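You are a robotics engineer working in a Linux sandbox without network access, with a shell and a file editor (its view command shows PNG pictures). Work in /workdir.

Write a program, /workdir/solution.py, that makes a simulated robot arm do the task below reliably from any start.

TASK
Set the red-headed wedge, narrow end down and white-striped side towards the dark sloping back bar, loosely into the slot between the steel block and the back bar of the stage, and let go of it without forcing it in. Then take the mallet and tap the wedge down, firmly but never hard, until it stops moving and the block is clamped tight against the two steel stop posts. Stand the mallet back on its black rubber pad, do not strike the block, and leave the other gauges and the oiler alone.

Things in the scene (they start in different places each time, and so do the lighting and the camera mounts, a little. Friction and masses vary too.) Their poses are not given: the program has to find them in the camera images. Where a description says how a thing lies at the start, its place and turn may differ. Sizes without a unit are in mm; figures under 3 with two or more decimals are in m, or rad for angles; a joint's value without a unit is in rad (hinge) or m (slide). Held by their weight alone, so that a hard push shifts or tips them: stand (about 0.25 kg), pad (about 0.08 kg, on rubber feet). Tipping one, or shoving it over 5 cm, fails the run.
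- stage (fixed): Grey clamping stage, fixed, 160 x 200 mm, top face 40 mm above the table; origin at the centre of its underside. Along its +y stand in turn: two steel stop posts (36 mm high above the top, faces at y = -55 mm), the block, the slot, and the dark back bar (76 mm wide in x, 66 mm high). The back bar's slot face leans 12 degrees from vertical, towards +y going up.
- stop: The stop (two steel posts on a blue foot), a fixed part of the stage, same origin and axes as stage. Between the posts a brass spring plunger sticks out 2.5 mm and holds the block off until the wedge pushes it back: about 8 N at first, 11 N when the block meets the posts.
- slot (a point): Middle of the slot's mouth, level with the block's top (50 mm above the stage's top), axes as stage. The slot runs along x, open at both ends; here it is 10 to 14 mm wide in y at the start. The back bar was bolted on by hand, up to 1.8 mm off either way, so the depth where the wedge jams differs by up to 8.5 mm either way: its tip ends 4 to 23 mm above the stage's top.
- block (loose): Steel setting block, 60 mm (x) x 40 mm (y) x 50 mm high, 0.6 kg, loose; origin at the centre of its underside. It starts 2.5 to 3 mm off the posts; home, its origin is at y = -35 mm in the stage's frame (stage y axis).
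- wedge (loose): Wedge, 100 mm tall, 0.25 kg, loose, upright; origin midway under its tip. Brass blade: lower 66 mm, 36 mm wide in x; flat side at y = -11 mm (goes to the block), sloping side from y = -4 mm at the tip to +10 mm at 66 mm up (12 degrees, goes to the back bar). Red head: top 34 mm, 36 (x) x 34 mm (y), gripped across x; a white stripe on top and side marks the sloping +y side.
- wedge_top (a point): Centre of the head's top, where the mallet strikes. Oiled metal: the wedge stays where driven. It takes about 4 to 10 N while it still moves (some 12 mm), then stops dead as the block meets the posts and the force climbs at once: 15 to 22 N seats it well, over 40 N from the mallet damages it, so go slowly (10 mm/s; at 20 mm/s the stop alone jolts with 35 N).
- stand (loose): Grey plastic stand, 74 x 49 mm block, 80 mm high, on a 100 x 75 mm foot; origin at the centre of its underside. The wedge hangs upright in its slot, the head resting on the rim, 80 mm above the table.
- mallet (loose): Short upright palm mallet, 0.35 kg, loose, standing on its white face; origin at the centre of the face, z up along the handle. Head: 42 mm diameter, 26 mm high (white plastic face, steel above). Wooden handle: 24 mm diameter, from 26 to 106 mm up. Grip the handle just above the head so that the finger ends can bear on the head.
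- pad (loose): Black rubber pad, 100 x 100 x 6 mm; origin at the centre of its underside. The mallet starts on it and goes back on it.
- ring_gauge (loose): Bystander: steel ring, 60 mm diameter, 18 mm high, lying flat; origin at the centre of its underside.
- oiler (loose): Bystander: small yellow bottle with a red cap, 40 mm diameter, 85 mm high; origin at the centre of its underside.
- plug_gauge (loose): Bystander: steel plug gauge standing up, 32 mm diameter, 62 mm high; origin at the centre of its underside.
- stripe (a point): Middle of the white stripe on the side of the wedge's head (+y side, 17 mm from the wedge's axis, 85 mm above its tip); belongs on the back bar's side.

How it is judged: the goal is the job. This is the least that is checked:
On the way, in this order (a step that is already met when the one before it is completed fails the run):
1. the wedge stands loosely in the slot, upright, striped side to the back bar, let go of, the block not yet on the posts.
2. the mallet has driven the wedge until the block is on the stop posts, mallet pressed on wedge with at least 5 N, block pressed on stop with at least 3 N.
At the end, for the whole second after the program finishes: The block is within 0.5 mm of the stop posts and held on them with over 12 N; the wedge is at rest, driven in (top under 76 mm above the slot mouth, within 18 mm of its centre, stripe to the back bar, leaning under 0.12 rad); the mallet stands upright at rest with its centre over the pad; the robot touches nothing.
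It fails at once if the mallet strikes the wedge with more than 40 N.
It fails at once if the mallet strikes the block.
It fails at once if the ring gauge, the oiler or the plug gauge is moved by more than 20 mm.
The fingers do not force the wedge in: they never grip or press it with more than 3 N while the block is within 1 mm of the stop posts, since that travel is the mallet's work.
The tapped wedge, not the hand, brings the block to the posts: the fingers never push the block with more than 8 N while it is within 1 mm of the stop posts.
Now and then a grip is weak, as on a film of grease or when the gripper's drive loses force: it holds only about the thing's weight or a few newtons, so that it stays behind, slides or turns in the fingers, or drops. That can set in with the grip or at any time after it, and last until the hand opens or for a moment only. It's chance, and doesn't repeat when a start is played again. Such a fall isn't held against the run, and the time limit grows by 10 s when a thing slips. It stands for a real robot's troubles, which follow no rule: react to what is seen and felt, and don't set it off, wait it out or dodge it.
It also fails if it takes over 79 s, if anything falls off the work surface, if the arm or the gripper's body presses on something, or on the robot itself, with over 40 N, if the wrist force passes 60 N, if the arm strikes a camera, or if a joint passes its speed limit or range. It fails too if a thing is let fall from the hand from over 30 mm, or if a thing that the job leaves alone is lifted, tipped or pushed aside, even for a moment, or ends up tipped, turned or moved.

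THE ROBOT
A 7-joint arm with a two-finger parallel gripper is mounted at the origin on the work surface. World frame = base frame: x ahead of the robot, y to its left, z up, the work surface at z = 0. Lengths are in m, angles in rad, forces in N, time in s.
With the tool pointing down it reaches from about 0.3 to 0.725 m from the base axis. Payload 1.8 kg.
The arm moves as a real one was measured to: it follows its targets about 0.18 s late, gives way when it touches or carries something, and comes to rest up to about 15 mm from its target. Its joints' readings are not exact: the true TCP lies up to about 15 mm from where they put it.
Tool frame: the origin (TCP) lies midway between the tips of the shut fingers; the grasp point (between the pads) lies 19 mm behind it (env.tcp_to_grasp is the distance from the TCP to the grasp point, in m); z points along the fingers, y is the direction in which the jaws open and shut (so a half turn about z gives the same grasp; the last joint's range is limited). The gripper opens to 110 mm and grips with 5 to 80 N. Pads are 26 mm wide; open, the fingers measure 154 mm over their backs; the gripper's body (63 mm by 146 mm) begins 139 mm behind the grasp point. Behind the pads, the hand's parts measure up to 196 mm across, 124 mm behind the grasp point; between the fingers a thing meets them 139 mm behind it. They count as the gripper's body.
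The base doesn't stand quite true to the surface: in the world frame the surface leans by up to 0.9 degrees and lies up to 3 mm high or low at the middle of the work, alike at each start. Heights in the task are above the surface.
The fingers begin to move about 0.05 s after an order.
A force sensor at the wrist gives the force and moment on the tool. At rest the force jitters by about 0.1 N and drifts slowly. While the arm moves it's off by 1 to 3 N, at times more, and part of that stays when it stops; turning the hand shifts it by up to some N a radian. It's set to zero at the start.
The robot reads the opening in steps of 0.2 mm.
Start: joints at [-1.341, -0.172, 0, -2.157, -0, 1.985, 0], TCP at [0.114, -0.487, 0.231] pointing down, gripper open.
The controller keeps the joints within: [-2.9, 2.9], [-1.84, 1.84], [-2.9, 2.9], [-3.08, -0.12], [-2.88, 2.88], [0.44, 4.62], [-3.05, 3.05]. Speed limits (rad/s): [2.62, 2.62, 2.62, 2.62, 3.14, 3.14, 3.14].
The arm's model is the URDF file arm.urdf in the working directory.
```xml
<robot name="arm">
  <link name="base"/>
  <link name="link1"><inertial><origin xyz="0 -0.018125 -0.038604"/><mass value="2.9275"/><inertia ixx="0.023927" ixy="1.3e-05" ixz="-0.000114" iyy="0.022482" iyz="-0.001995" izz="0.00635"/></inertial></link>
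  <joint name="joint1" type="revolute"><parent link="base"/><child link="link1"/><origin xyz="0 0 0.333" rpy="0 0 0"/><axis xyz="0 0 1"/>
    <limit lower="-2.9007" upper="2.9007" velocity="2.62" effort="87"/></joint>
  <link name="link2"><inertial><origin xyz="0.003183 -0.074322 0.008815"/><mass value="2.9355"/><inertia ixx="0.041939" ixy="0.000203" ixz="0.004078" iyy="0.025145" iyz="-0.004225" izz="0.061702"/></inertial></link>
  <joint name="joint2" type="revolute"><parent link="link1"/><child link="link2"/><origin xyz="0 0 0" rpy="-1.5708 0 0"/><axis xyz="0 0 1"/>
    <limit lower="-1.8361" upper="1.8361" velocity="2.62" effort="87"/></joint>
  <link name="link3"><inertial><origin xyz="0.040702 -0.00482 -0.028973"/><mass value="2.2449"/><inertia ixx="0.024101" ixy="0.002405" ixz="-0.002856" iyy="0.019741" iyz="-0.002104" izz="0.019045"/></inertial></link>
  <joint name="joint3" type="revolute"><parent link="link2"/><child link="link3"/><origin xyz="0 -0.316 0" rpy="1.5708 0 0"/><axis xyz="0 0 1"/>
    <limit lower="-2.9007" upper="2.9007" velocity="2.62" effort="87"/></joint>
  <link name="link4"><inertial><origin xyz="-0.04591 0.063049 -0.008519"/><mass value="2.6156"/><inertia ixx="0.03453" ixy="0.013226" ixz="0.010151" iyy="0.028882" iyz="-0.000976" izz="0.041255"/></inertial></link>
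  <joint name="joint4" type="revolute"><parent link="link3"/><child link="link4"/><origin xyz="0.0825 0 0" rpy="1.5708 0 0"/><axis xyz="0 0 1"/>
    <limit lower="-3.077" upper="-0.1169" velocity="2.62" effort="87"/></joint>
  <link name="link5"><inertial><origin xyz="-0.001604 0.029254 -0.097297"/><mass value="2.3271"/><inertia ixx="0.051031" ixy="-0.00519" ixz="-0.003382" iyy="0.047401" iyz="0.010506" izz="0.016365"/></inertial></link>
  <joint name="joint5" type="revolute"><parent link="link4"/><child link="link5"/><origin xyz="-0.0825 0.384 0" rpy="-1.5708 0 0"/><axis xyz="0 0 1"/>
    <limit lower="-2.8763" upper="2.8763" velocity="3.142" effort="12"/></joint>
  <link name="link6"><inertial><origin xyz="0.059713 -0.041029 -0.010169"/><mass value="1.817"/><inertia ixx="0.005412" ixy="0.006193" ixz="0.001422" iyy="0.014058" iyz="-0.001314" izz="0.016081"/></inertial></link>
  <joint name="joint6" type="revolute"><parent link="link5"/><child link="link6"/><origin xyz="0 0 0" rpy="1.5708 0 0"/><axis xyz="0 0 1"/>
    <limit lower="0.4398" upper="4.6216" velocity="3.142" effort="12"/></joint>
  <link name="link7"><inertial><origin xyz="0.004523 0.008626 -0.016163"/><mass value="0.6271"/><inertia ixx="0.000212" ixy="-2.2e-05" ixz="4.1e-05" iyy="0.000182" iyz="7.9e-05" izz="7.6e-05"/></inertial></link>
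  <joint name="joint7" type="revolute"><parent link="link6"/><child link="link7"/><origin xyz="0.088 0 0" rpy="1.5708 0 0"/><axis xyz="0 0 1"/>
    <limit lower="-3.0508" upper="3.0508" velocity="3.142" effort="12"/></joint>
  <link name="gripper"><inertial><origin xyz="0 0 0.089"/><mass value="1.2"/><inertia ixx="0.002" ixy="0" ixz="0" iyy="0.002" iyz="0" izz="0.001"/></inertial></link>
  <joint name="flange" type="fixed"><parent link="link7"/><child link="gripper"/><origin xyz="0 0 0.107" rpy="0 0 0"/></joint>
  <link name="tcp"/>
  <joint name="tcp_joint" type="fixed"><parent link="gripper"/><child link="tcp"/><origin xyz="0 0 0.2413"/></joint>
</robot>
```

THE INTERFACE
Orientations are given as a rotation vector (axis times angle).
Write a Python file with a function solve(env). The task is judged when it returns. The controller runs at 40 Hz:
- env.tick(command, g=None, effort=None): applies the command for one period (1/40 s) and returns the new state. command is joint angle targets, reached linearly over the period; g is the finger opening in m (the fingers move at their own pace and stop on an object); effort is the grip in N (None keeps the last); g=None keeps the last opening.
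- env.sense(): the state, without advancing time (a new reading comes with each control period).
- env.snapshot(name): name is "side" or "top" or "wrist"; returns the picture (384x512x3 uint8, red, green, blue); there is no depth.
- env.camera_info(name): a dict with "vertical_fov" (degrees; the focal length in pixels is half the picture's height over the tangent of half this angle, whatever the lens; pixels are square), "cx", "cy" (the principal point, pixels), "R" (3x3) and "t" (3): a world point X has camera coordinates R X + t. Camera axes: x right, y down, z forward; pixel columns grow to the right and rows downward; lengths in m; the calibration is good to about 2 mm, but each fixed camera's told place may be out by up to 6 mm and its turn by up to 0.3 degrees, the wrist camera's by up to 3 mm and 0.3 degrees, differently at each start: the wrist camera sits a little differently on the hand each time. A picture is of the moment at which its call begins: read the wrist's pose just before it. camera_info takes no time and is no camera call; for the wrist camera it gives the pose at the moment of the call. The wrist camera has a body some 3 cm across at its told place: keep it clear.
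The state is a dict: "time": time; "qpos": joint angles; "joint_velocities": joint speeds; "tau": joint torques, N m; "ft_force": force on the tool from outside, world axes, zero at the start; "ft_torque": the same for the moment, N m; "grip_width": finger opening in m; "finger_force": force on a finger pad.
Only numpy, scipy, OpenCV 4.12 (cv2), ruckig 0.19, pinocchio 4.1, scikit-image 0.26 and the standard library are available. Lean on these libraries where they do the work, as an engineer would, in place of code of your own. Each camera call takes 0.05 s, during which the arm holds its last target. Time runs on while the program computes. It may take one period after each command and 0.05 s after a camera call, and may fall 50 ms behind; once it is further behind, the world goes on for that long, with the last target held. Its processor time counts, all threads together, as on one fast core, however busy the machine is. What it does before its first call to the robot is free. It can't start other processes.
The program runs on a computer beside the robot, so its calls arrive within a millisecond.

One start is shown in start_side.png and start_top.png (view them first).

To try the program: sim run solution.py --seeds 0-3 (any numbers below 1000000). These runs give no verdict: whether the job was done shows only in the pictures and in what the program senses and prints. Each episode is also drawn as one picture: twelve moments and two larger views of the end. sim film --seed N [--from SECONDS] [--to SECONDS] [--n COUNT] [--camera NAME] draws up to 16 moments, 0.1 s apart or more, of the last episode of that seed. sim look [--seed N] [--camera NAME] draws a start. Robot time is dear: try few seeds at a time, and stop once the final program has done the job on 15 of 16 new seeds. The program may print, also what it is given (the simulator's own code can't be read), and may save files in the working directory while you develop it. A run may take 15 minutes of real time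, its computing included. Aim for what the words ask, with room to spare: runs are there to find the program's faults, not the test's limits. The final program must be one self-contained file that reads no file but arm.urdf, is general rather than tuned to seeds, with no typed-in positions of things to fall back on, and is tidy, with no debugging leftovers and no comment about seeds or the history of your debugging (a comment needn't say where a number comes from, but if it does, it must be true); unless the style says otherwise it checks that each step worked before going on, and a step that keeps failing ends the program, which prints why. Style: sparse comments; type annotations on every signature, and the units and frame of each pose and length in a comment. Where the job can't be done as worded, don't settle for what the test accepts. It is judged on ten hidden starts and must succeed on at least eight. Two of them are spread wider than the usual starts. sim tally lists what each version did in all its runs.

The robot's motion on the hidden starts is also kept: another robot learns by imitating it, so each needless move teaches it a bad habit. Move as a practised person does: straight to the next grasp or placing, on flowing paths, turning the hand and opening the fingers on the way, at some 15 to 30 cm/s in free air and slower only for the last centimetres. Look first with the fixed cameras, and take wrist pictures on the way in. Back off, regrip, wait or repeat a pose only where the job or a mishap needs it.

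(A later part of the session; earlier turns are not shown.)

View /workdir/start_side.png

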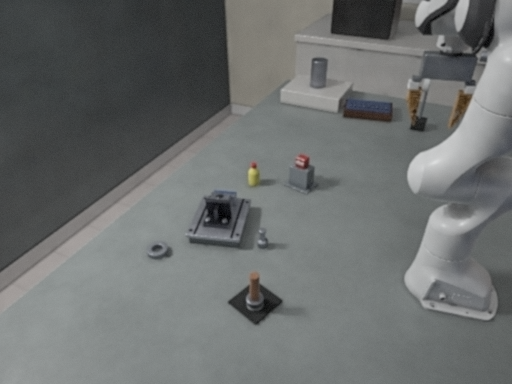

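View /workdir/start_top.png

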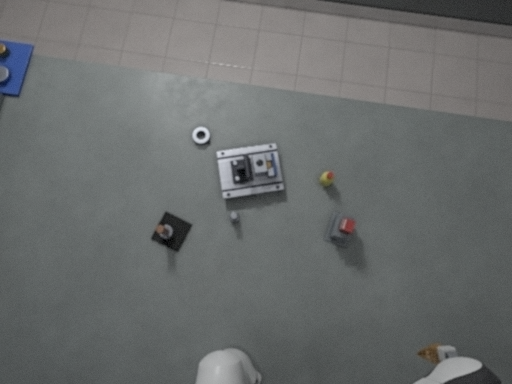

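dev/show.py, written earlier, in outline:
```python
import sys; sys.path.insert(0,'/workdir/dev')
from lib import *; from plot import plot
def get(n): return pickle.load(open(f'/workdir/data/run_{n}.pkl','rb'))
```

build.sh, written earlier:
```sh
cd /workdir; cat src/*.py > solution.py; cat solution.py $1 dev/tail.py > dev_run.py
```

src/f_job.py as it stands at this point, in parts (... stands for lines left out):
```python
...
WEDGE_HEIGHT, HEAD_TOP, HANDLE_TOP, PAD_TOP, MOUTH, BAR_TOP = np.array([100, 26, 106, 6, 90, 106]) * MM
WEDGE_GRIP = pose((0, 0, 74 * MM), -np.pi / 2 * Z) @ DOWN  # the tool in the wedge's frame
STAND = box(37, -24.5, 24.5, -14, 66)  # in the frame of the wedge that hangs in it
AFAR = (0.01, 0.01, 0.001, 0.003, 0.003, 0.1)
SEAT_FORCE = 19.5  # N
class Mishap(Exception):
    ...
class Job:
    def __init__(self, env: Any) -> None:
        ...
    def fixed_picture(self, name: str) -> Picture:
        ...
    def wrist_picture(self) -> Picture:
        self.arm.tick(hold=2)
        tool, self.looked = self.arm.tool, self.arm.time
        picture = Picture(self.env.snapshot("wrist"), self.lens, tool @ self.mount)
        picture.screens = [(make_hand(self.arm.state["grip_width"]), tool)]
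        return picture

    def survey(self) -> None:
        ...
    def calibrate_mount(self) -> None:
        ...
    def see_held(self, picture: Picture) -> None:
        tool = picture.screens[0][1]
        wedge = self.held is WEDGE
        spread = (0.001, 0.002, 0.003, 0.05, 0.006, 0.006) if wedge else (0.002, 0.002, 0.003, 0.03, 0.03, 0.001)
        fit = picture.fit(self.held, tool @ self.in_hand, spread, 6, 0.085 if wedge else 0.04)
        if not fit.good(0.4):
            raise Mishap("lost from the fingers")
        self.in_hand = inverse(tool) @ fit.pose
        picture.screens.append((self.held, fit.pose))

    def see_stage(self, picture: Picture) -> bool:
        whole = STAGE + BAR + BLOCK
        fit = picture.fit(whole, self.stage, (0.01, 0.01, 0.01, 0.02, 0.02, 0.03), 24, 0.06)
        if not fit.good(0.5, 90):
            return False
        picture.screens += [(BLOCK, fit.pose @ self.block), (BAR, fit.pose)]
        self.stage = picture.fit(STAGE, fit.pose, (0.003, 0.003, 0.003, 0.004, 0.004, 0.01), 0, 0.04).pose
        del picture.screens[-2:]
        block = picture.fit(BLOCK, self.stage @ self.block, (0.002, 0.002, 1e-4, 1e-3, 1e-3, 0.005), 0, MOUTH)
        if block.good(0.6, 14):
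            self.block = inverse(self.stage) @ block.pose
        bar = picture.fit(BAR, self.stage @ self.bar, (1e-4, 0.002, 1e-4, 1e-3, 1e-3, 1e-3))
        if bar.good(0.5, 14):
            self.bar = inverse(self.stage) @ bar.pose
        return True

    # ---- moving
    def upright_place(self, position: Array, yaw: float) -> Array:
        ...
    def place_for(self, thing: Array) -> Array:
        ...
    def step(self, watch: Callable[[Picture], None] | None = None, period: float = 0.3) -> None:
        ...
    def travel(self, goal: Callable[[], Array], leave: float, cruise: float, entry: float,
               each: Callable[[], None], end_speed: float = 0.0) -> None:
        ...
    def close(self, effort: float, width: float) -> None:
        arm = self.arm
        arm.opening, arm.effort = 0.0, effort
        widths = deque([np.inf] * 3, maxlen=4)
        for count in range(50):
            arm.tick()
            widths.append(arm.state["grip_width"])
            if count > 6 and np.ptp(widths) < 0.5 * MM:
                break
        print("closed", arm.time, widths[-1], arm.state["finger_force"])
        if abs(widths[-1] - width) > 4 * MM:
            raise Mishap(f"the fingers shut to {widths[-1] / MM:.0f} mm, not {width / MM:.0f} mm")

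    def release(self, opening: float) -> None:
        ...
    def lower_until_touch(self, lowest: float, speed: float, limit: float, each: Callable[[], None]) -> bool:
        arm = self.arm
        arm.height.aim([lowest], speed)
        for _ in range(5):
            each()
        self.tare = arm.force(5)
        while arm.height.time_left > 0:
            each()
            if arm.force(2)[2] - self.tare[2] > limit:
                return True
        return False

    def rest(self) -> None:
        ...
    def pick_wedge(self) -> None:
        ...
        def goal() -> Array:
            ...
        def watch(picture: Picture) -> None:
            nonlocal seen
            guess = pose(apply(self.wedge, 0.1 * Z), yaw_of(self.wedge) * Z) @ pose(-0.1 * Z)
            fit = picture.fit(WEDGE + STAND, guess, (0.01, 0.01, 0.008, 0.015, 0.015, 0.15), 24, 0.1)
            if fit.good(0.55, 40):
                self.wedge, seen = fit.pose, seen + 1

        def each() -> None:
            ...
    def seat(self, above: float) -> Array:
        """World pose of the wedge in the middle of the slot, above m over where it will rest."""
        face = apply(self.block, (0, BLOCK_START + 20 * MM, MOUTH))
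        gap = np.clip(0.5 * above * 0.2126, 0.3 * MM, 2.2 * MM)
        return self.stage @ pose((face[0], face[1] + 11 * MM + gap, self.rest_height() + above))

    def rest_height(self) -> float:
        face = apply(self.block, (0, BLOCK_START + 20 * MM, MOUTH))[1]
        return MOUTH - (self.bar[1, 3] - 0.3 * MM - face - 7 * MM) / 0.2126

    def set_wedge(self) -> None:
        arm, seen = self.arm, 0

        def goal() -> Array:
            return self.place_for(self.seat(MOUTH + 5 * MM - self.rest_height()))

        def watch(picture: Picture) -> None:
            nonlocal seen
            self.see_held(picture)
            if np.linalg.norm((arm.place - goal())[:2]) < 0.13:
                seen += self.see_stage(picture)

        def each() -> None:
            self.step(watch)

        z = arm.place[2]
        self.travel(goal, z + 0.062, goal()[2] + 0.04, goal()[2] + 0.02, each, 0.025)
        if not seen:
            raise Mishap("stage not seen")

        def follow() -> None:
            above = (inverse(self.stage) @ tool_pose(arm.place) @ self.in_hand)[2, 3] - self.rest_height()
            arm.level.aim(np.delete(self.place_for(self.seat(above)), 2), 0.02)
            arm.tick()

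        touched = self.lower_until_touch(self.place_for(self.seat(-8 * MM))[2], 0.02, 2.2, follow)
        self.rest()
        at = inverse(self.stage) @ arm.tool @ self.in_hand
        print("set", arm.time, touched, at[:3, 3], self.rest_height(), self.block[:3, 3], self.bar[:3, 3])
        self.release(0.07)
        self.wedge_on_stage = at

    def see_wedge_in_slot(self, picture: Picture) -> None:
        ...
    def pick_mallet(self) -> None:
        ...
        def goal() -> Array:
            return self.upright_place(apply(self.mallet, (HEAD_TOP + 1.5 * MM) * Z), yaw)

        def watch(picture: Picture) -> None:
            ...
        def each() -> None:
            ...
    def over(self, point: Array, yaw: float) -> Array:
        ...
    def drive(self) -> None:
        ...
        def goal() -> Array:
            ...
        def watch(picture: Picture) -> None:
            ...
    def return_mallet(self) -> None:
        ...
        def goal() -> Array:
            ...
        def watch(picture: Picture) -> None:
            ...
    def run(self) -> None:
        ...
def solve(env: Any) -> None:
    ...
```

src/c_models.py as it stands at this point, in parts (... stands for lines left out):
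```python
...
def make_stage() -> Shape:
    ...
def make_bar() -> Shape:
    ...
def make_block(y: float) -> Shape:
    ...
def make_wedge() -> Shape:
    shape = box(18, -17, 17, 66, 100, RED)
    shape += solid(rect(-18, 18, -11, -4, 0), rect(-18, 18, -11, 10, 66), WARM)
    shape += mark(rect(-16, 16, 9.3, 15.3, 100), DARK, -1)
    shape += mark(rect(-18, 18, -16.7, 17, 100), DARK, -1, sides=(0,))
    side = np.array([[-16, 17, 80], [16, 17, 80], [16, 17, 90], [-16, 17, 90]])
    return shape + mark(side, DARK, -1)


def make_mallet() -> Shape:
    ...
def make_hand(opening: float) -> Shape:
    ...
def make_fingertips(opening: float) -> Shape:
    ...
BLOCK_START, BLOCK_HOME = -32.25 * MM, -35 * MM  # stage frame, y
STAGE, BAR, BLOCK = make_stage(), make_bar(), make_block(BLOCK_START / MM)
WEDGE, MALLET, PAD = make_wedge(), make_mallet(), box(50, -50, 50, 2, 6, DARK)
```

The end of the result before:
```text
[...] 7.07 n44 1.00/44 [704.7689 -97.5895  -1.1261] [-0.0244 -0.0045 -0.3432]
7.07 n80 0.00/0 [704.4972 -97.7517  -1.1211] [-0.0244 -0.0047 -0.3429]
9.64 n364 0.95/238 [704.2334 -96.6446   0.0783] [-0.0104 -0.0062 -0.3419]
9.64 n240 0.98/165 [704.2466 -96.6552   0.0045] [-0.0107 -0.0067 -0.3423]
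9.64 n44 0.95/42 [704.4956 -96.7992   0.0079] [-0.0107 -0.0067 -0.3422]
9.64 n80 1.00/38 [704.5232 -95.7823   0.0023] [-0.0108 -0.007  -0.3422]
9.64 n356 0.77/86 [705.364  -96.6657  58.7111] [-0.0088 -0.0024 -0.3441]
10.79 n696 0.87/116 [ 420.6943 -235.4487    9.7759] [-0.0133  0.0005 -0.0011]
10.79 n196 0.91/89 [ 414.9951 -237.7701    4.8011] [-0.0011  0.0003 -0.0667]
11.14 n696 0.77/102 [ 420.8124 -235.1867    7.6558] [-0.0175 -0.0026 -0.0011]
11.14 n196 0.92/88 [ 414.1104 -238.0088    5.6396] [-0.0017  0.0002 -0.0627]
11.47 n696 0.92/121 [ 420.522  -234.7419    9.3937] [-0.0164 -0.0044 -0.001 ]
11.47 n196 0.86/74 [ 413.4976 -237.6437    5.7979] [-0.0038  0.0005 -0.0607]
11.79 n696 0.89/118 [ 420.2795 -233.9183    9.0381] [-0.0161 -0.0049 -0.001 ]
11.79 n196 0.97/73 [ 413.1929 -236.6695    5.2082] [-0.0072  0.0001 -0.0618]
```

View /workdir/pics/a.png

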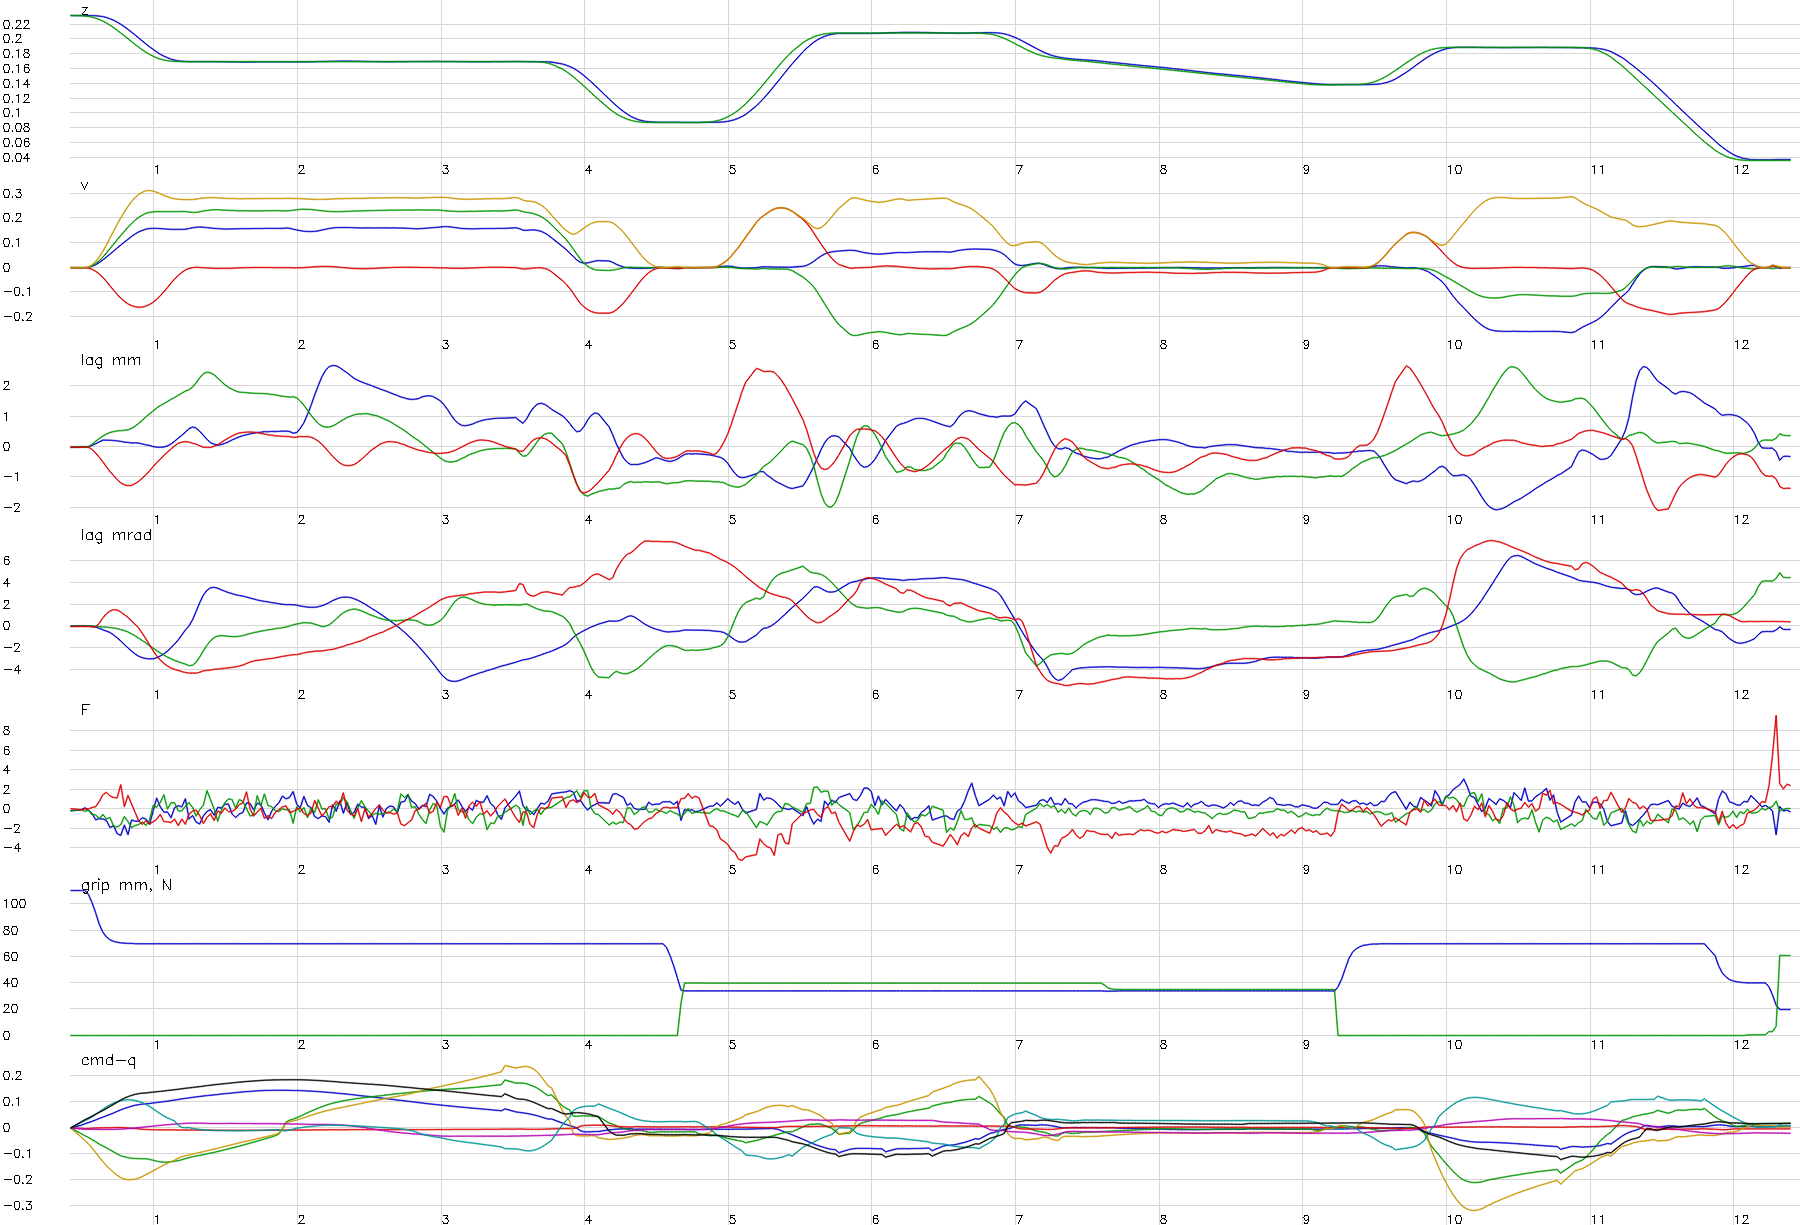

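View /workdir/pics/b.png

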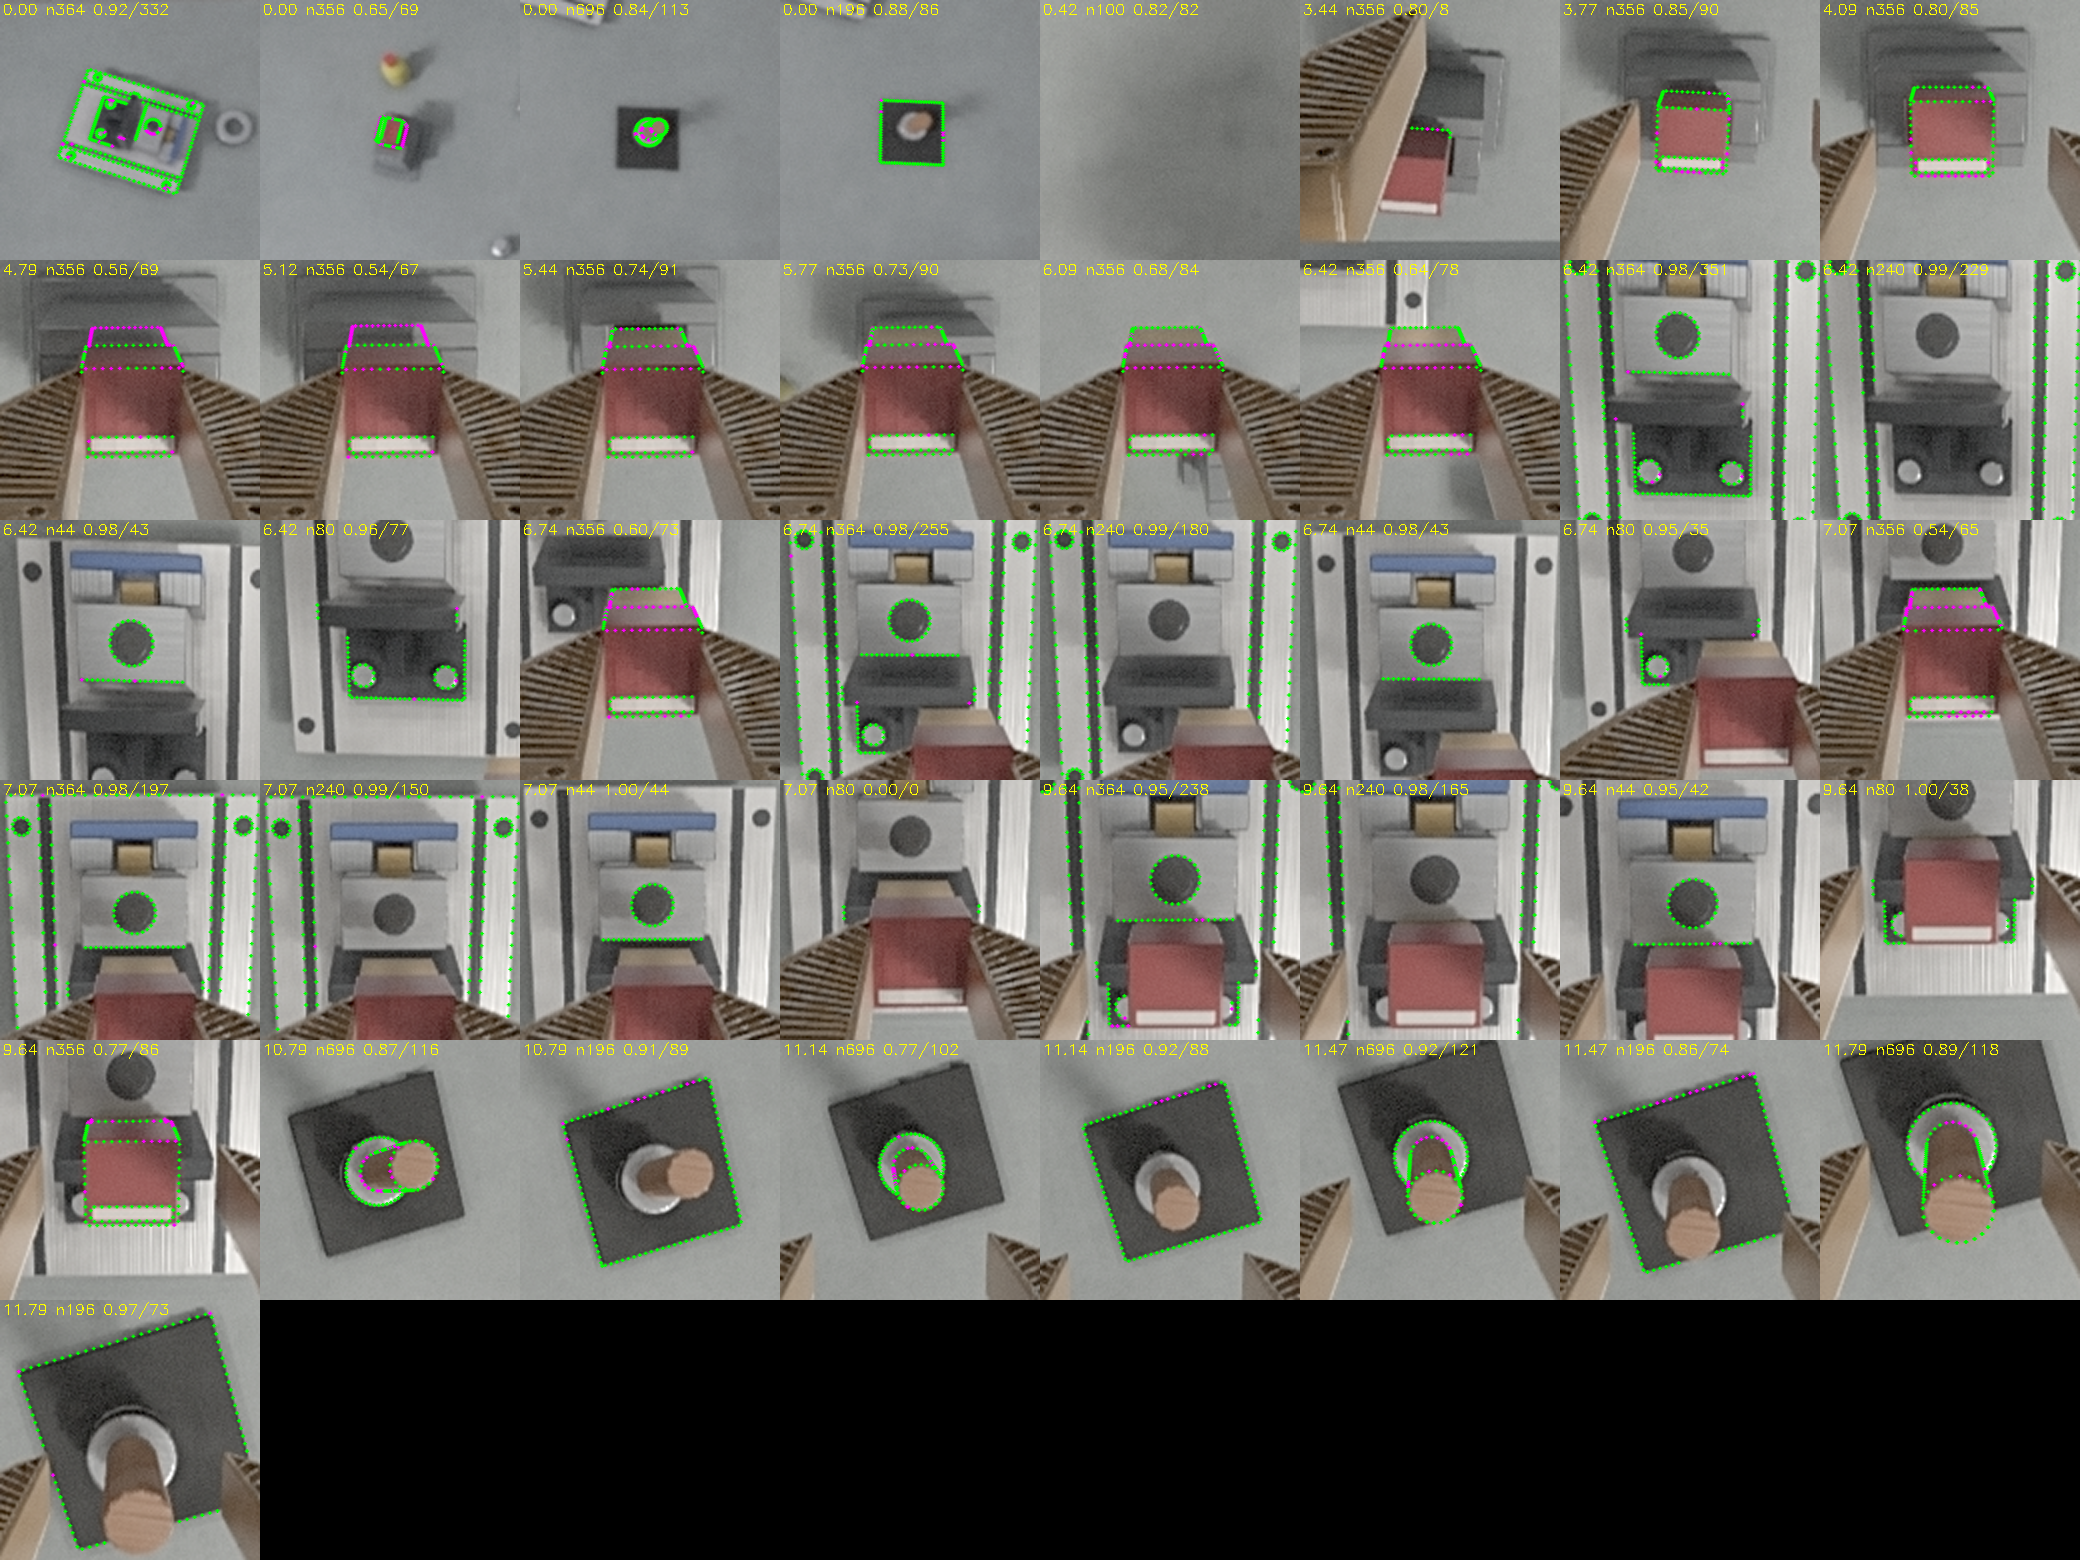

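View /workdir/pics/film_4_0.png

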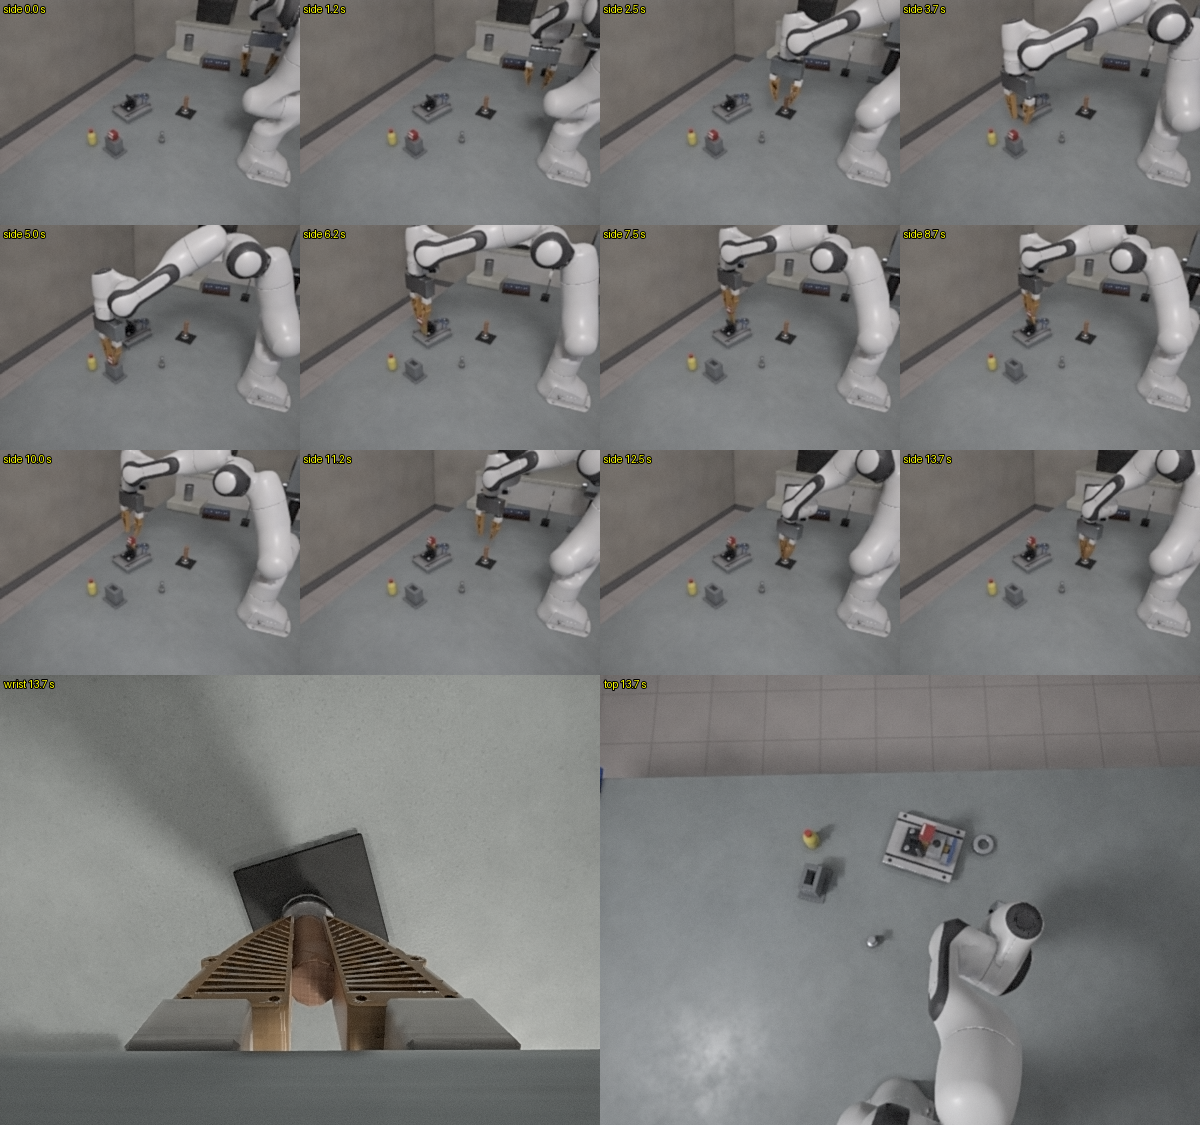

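```bash
cd /workdir; python - <<'E'
s=open('src/f_job.py').read()
s=s.replace("if abs(widths[-1] - width) > 4 * MM:","if not -7 * MM < widths[-1] - width < 3 * MM:")
s=s.replace("(HEAD_TOP + 1.5 * MM)","(HEAD_TOP + 2.5 * MM)")
s=s.replace("""        fit = picture.fit(whole, self.stage, (0.01""","""        fit = picture.fit(whole, levelled(self.stage, 0.06), (0.01""").replace("0.02, 0.02, 0.03), 24","0.01, 0.01, 0.03), 24")
s=s.replace("self.seat(-8 * MM)","self.seat(-20 * MM)")
s=s.replace("""            arm.level.aim(np.delete(self.place_for(self.seat(above)), 2), 0.02)
            arm.tick()""","""            arm.level.aim(np.delete(self.place_for(self.seat(above)), 2), 0.02)
            self.step(watch if above + self.rest_height() > MOUTH else None, 0.15)""")
s=s.replace("pose(apply(self.wedge, 0.1 * Z), yaw_of(self.wedge) * Z) @ pose(-0.1 * Z)","levelled(self.wedge, 0.1)")
open('src/f_job.py','w').write(s)
s=open('src/a_head.py').read()
s=s.replace("def wrap(",'''def levelled(frame: Array, pivot: float) -> Array:
    """The world pose stood upright about the point pivot m up its z axis."""
    return pose(apply(frame, pivot * Z), yaw_of(frame) * Z) @ pose(-pivot * Z)


def wrap(''')
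open('src/a_head.py','w').write(s)
s=open('src/c_models.py').read()
s=s.replace("mark(rect(-18, 18, -16.7, 17, 100), DARK, -1, sides=(0,))","mark(rect(-18, 18, -17, 17, 100), RED, sides=(0,))")
open('src/c_models.py','w').write(s)
E
sh dev/build.sh; sim run dev_run.py --seeds 0-3
```

```text
seed 0: ran (13.81 s, 0.28 s of it while the program computed)
  peaks (forces smoothed over 0.04 s; joint_speed as a share of its limit): {'wrist_N': 4.73, 'joint_speed': 0.42}
  printed:
    closed 4.7583 0.034008000000000004 39.98216652654264
    set 9.2583 True [ 0.0002 -0.0002  0.0594] 0.0664411645051661 [0.0001 0.0005 0.    ] [-0.      0.0005  0.    ]
    in slot 0.7410714285714286 [ 0.0015 -0.0004  0.0602] [ 0.001  -0.0003 -0.0005] [0.0002 0.0001 0.    ]
    closed 12.4333 0.021146 61.172235610917554
    mallet [0.     0.0004 0.0297]
    Stopped: lost from the fingers
    log 221938_10974
seed 1: ran (12.79 s, 0.27 s of it while the program computed)
  peaks (forces smoothed over 0.04 s; joint_speed as a share of its limit): {'wrist_N': 7.23, 'joint_speed': 0.28}
  printed:
    closed 3.3417 0.034008000000000004 39.97825448759727
    set 7.7167 True [ 0.0012 -0.0001  0.0708] 0.07079251189624067 [0.0003 0.0001 0.    ] [ 0.     -0.0007  0.    ]
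    in slot 0.7627118644067796 [ 0.0017 -0.0003  0.0687] [-0.0001  0.0002 -0.0044] [0.0003 0.0001 0.    ]
    closed 11.4167 0.021146 60.95798969690918
    mallet [0.0004 0.0016 0.03  ]
    Stopped: lost from the fingers
    log 221939_10978
seed 2: ran (14.0 s, 0.28 s of it while the program computed)
  peaks (forces smoothed over 0.04 s; joint_speed as a share of its limit): {'wrist_N': 11.22, 'joint_speed': 0.28}
  printed:
    closed 4.925 0.034008000000000004 39.98299088754749
    set 9.05 True [-0.0022 -0.      0.0641] 0.06924304972736788 [-0.0028  0.0006  0.    ] [0.     0.0001 0.    ]
    in slot 0.8245614035087719 [-0.001  -0.0004  0.0637] [-0.0028  0.0021  0.0014] [-0.0027  0.0003  0.    ]
    closed 12.625 0.021146 62.09576633262259
    mallet [-0.0002  0.0014  0.0309]
    Stopped: lost from the fingers
    log 221941_10975
seed 3: ran (12.6 s, 0.28 s of it while the program computed)
  peaks (forces smoothed over 0.04 s; joint_speed as a share of its limit): {'wrist_N': 4.2, 'joint_speed': 0.25}
  printed:
    closed 3.2 0.034008000000000004 39.95620137950027
    set 7.075 True [0.0027 0.0004 0.07  ] 0.06820516573822342 [0.0019 0.0003 0.    ] [0. 0. 0.]
    in slot 0.875 [ 0.0036 -0.0004  0.069 ] [-0.0003  0.0021 -0.0035] [0.0021 0.0002 0.    ]
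    closed 11.225 0.019838 59.984551366569576
    mallet [ 0.0002 -0.0002  0.0286]
    Stopped: lost from the fingers
    log 221938_10977
seed 0 drawn, picture: /workdir/pics/film_8_0.png
seed 1 drawn, picture: /workdir/pics/film_8_1.png
seed 2 drawn, picture: /workdir/pics/film_8_2.png
seed 3 drawn, picture: /workdir/pics/film_8_3.png
4 run
```

```bash
cd /workdir; cat > dev/an6.py <<'E'
from show import *
ims=[]
for n in sys.argv[1:]:
    L=get(n); f=L['fits'][-1]; p=mkpic(f); print(f['support'],f['count'])
    ims.append(overlay(S,p,[(MALLET,f['pose'])],crop=(210,170,110,130),f=4))
for n in sys.argv[1:]:
    L=get(n); f=[f for f in L['fits'] if len(f['edges'])==356][-2]; p=mkpic(f); print(f['support'],f['count'])
    ims.append(overlay(S,p,[(WEDGE,f['pose'])],crop=(210,140,110,130),f=4))
grid(ims,4,'b.png')
E
python dev/an6.py 221938_10974 221939_10978 221941_10975 221938_10977; python - <<'E'
import sys; sys.path.insert(0,'/workdir/dev')
from show import *
rows=[]
for n,t1 in zip('221938_10974 221939_10978 221941_10975 221938_10977'.split(),(9.26,7.72,9.05,7.07)):
    T=[x for x in get(n)['ticks'] if t1-2.5<=x[1]['time']<=t1+.6]; t=[x[1]['time'] for x in T]
    rows+=[('F',t,[x[1]['ft_force'] for x in T]),('lag',t,[x[3][:3]*1e3 for x in T])]
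plot(rows,'/workdir/pics/a.png',H=150)
E
```

View /workdir/pics/b.png

View /workdir/pics/a.png

```text
0.5 14
0.6206896551724138 18
0.5384615384615384 14
0.4642857142857143 13
0.6033057851239669 73
0.7398373983739838 91
0.7603305785123967 92
0.7317073170731707 90
```

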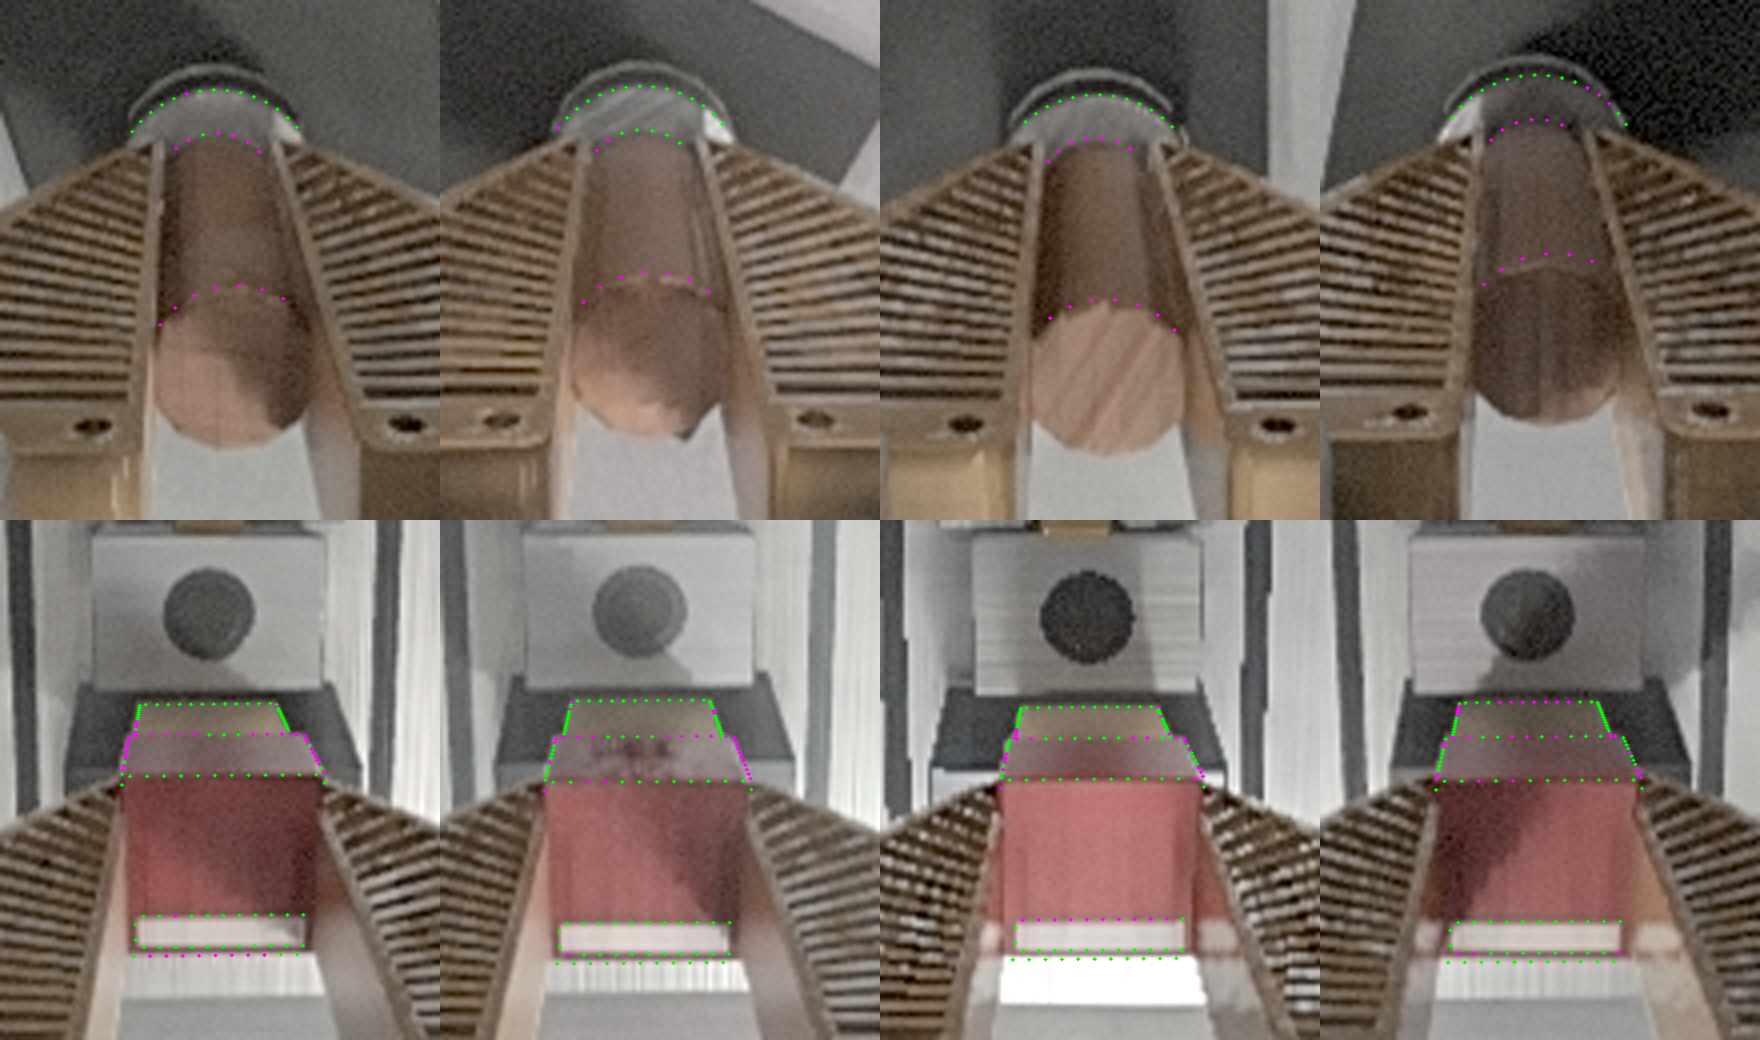

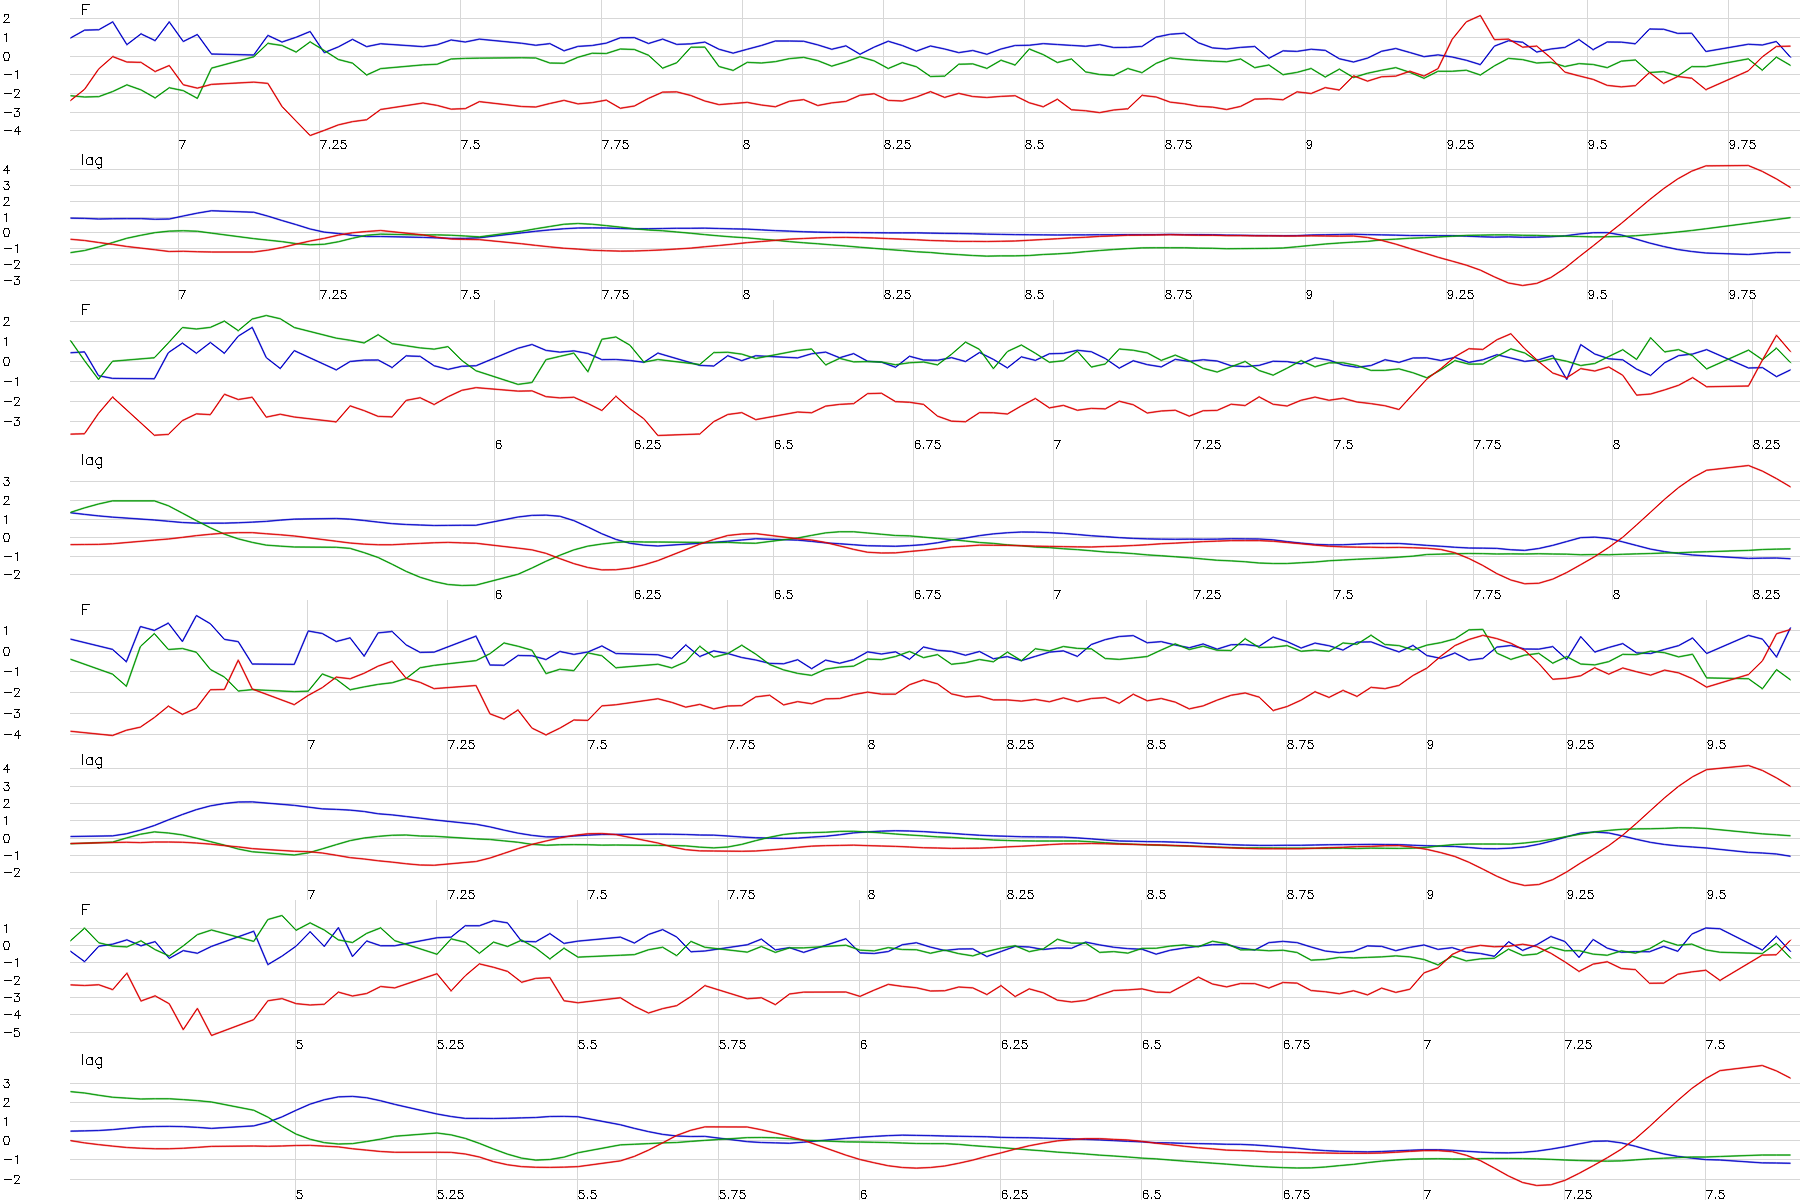

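```bash
cd /workdir; python - <<'E'
s=open('src/f_job.py').read()
s=s.replace('''make_hand(self.arm.state["grip_width"]), tool)]''','''make_hand(self.arm.state["grip_width"] + (7 * MM if self.held else 0)), tool)]''')
s=s.replace("if not fit.good(0.4):","if not fit.good(0.35, 12):")
s=s.replace("""        self.in_hand = inverse(tool) @ fit.pose
""","""        self.in_hand = inverse(tool) @ fit.pose
        print("  held %.2f %.2f" % (self.arm.time, fit.support), (self.in_hand[:3, 3] * 1e3).round(1), self.in_hand[:2, 2].round(3), self.arm.state["grip_width"].round(4) if 0 else round(self.arm.state["finger_force"]))
""")
a=s.index("        bar = picture.fit(BAR");b=s.index("        return True\n\n    # ---- moving")
s=s[:a]+s[b:]
s=s.replace("np.clip(0.5 * above * 0.2126, 0.3 * MM, 2.2 * MM)","np.clip(0.1 * (above - 6 * MM), 0.4 * MM, 1.9 * MM)")
a=s.index("        face = apply(self.block, (0, BLOCK_START + 20 * MM, MOUTH))[1]");b=s.index("    def set_wedge")
s=s[:a]+"        return 0.0655\n\n"+s[b:]
open('src/f_job.py','w').write(s)
E
sh dev/build.sh; sim run dev_run.py --seeds 0-1
```

```text
seed 0: ran (13.86 s, 0.28 s of it while the program computed)
  peaks (forces smoothed over 0.04 s; joint_speed as a share of its limit): {'wrist_N': 4.86, 'joint_speed': 0.42}
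  printed:
    closed 4.7583 0.034008000000000004 39.98216652654264
      held 4.78 0.49 [ 2.4  0.2 74.8] [-0.017  0.004] 40
      held 5.11 0.51 [ 2.5  0.3 75.3] [-0.02   0.004] 40
      held 5.43 0.72 [ 1.7  0.2 75.6] [-0.013  0.005] 40
      held 5.76 0.68 [ 1.5  0.1 76. ] [-0.012  0.006] 40
      held 6.08 0.68 [ 1.3  0.1 76. ] [-0.01   0.007] 40
      held 6.41 0.68 [ 1.3 -0.1 76. ] [-0.009  0.007] 40
      held 6.73 0.64 [ 1.8 -0.2 75.9] [-0.013  0.009] 40
      held 7.06 0.54 [ 1.8 -0.1 76.4] [-0.014  0.009] 40
      held 7.33 0.63 [ 1.1 -0.2 76.7] [-0.008  0.009] 40
      held 7.53 0.64 [ 0.9 -0.2 76.9] [-0.006  0.009] 40
    set 9.2833 True [0.0003 0.0003 0.0579] 0.0655 [ 0.0001  0.0004 -0.    ] [0. 0. 0.]
    in slot 0.6875 [0.0012 0.0003 0.0598] [-0.0001  0.0016 -0.0002] [ 0.0001  0.0003 -0.    ]
    closed 12.4833 0.019838 60.48519004812988
    mallet [ 0.0003 -0.0001  0.0292]
    Stopped: lost from the fingers
    log 221989_18431
seed 1: ran (12.86 s, 0.28 s of it while the program computed)
  peaks (forces smoothed over 0.04 s; joint_speed as a share of its limit): {'wrist_N': 7.21, 'joint_speed': 0.28}
  printed:
    closed 3.3583 0.034008000000000004 39.98077724362673
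      held 3.38 0.55 [ 1.8  0.3 73.2] [-0.018  0.   ] 40
      held 3.71 0.53 [ 3.5  0.1 73.6] [-0.038  0.   ] 40
      held 4.03 0.66 [ 3.1  0.2 74. ] [-0.035 -0.   ] 40
      held 4.36 0.54 [ 2.5  0.2 74.3] [-0.03 -0.  ] 40
      held 4.68 0.62 [ 2.1  0.2 74.8] [-0.028 -0.001] 40
      held 5.01 0.69 [ 2.3  0.2 74.6] [-0.03  -0.001] 40
      held 5.33 0.63 [ 2.4  0.2 74.4] [-0.029 -0.   ] 40
      held 5.66 0.70 [ 2.7  0.2 74.4] [-0.032 -0.   ] 40
      held 5.98 0.67 [ 2.8  0.2 73.9] [-0.031 -0.   ] 40
      held 6.31 0.68 [ 2.7  0.2 73.4] [-0.027 -0.   ] 40
      held 6.48 0.72 [ 2.6  0.2 72.8] [-0.024 -0.   ] 40
      held 6.66 0.73 [ 2.5  0.4 72.1] [-0.02 -0.  ] 40
    set 7.8583 True [0.001  0.     0.0697] 0.0655 [0.0002 0.0002 0.    ] [0. 0. 0.]
    in slot 0.7 [ 0.0018 -0.      0.0687] [ 0.0003  0.0009 -0.0007] [0.0004 0.0002 0.    ]
    closed 11.4833 0.021146 61.013194408251366
    mallet [0.0003 0.0017 0.03  ]
    Stopped: lost from the fingers
    log 221989_18432
seed 0 drawn, picture: /workdir/pics/film_10_0.png
seed 1 drawn, picture: /workdir/pics/film_10_1.png
2 run
```

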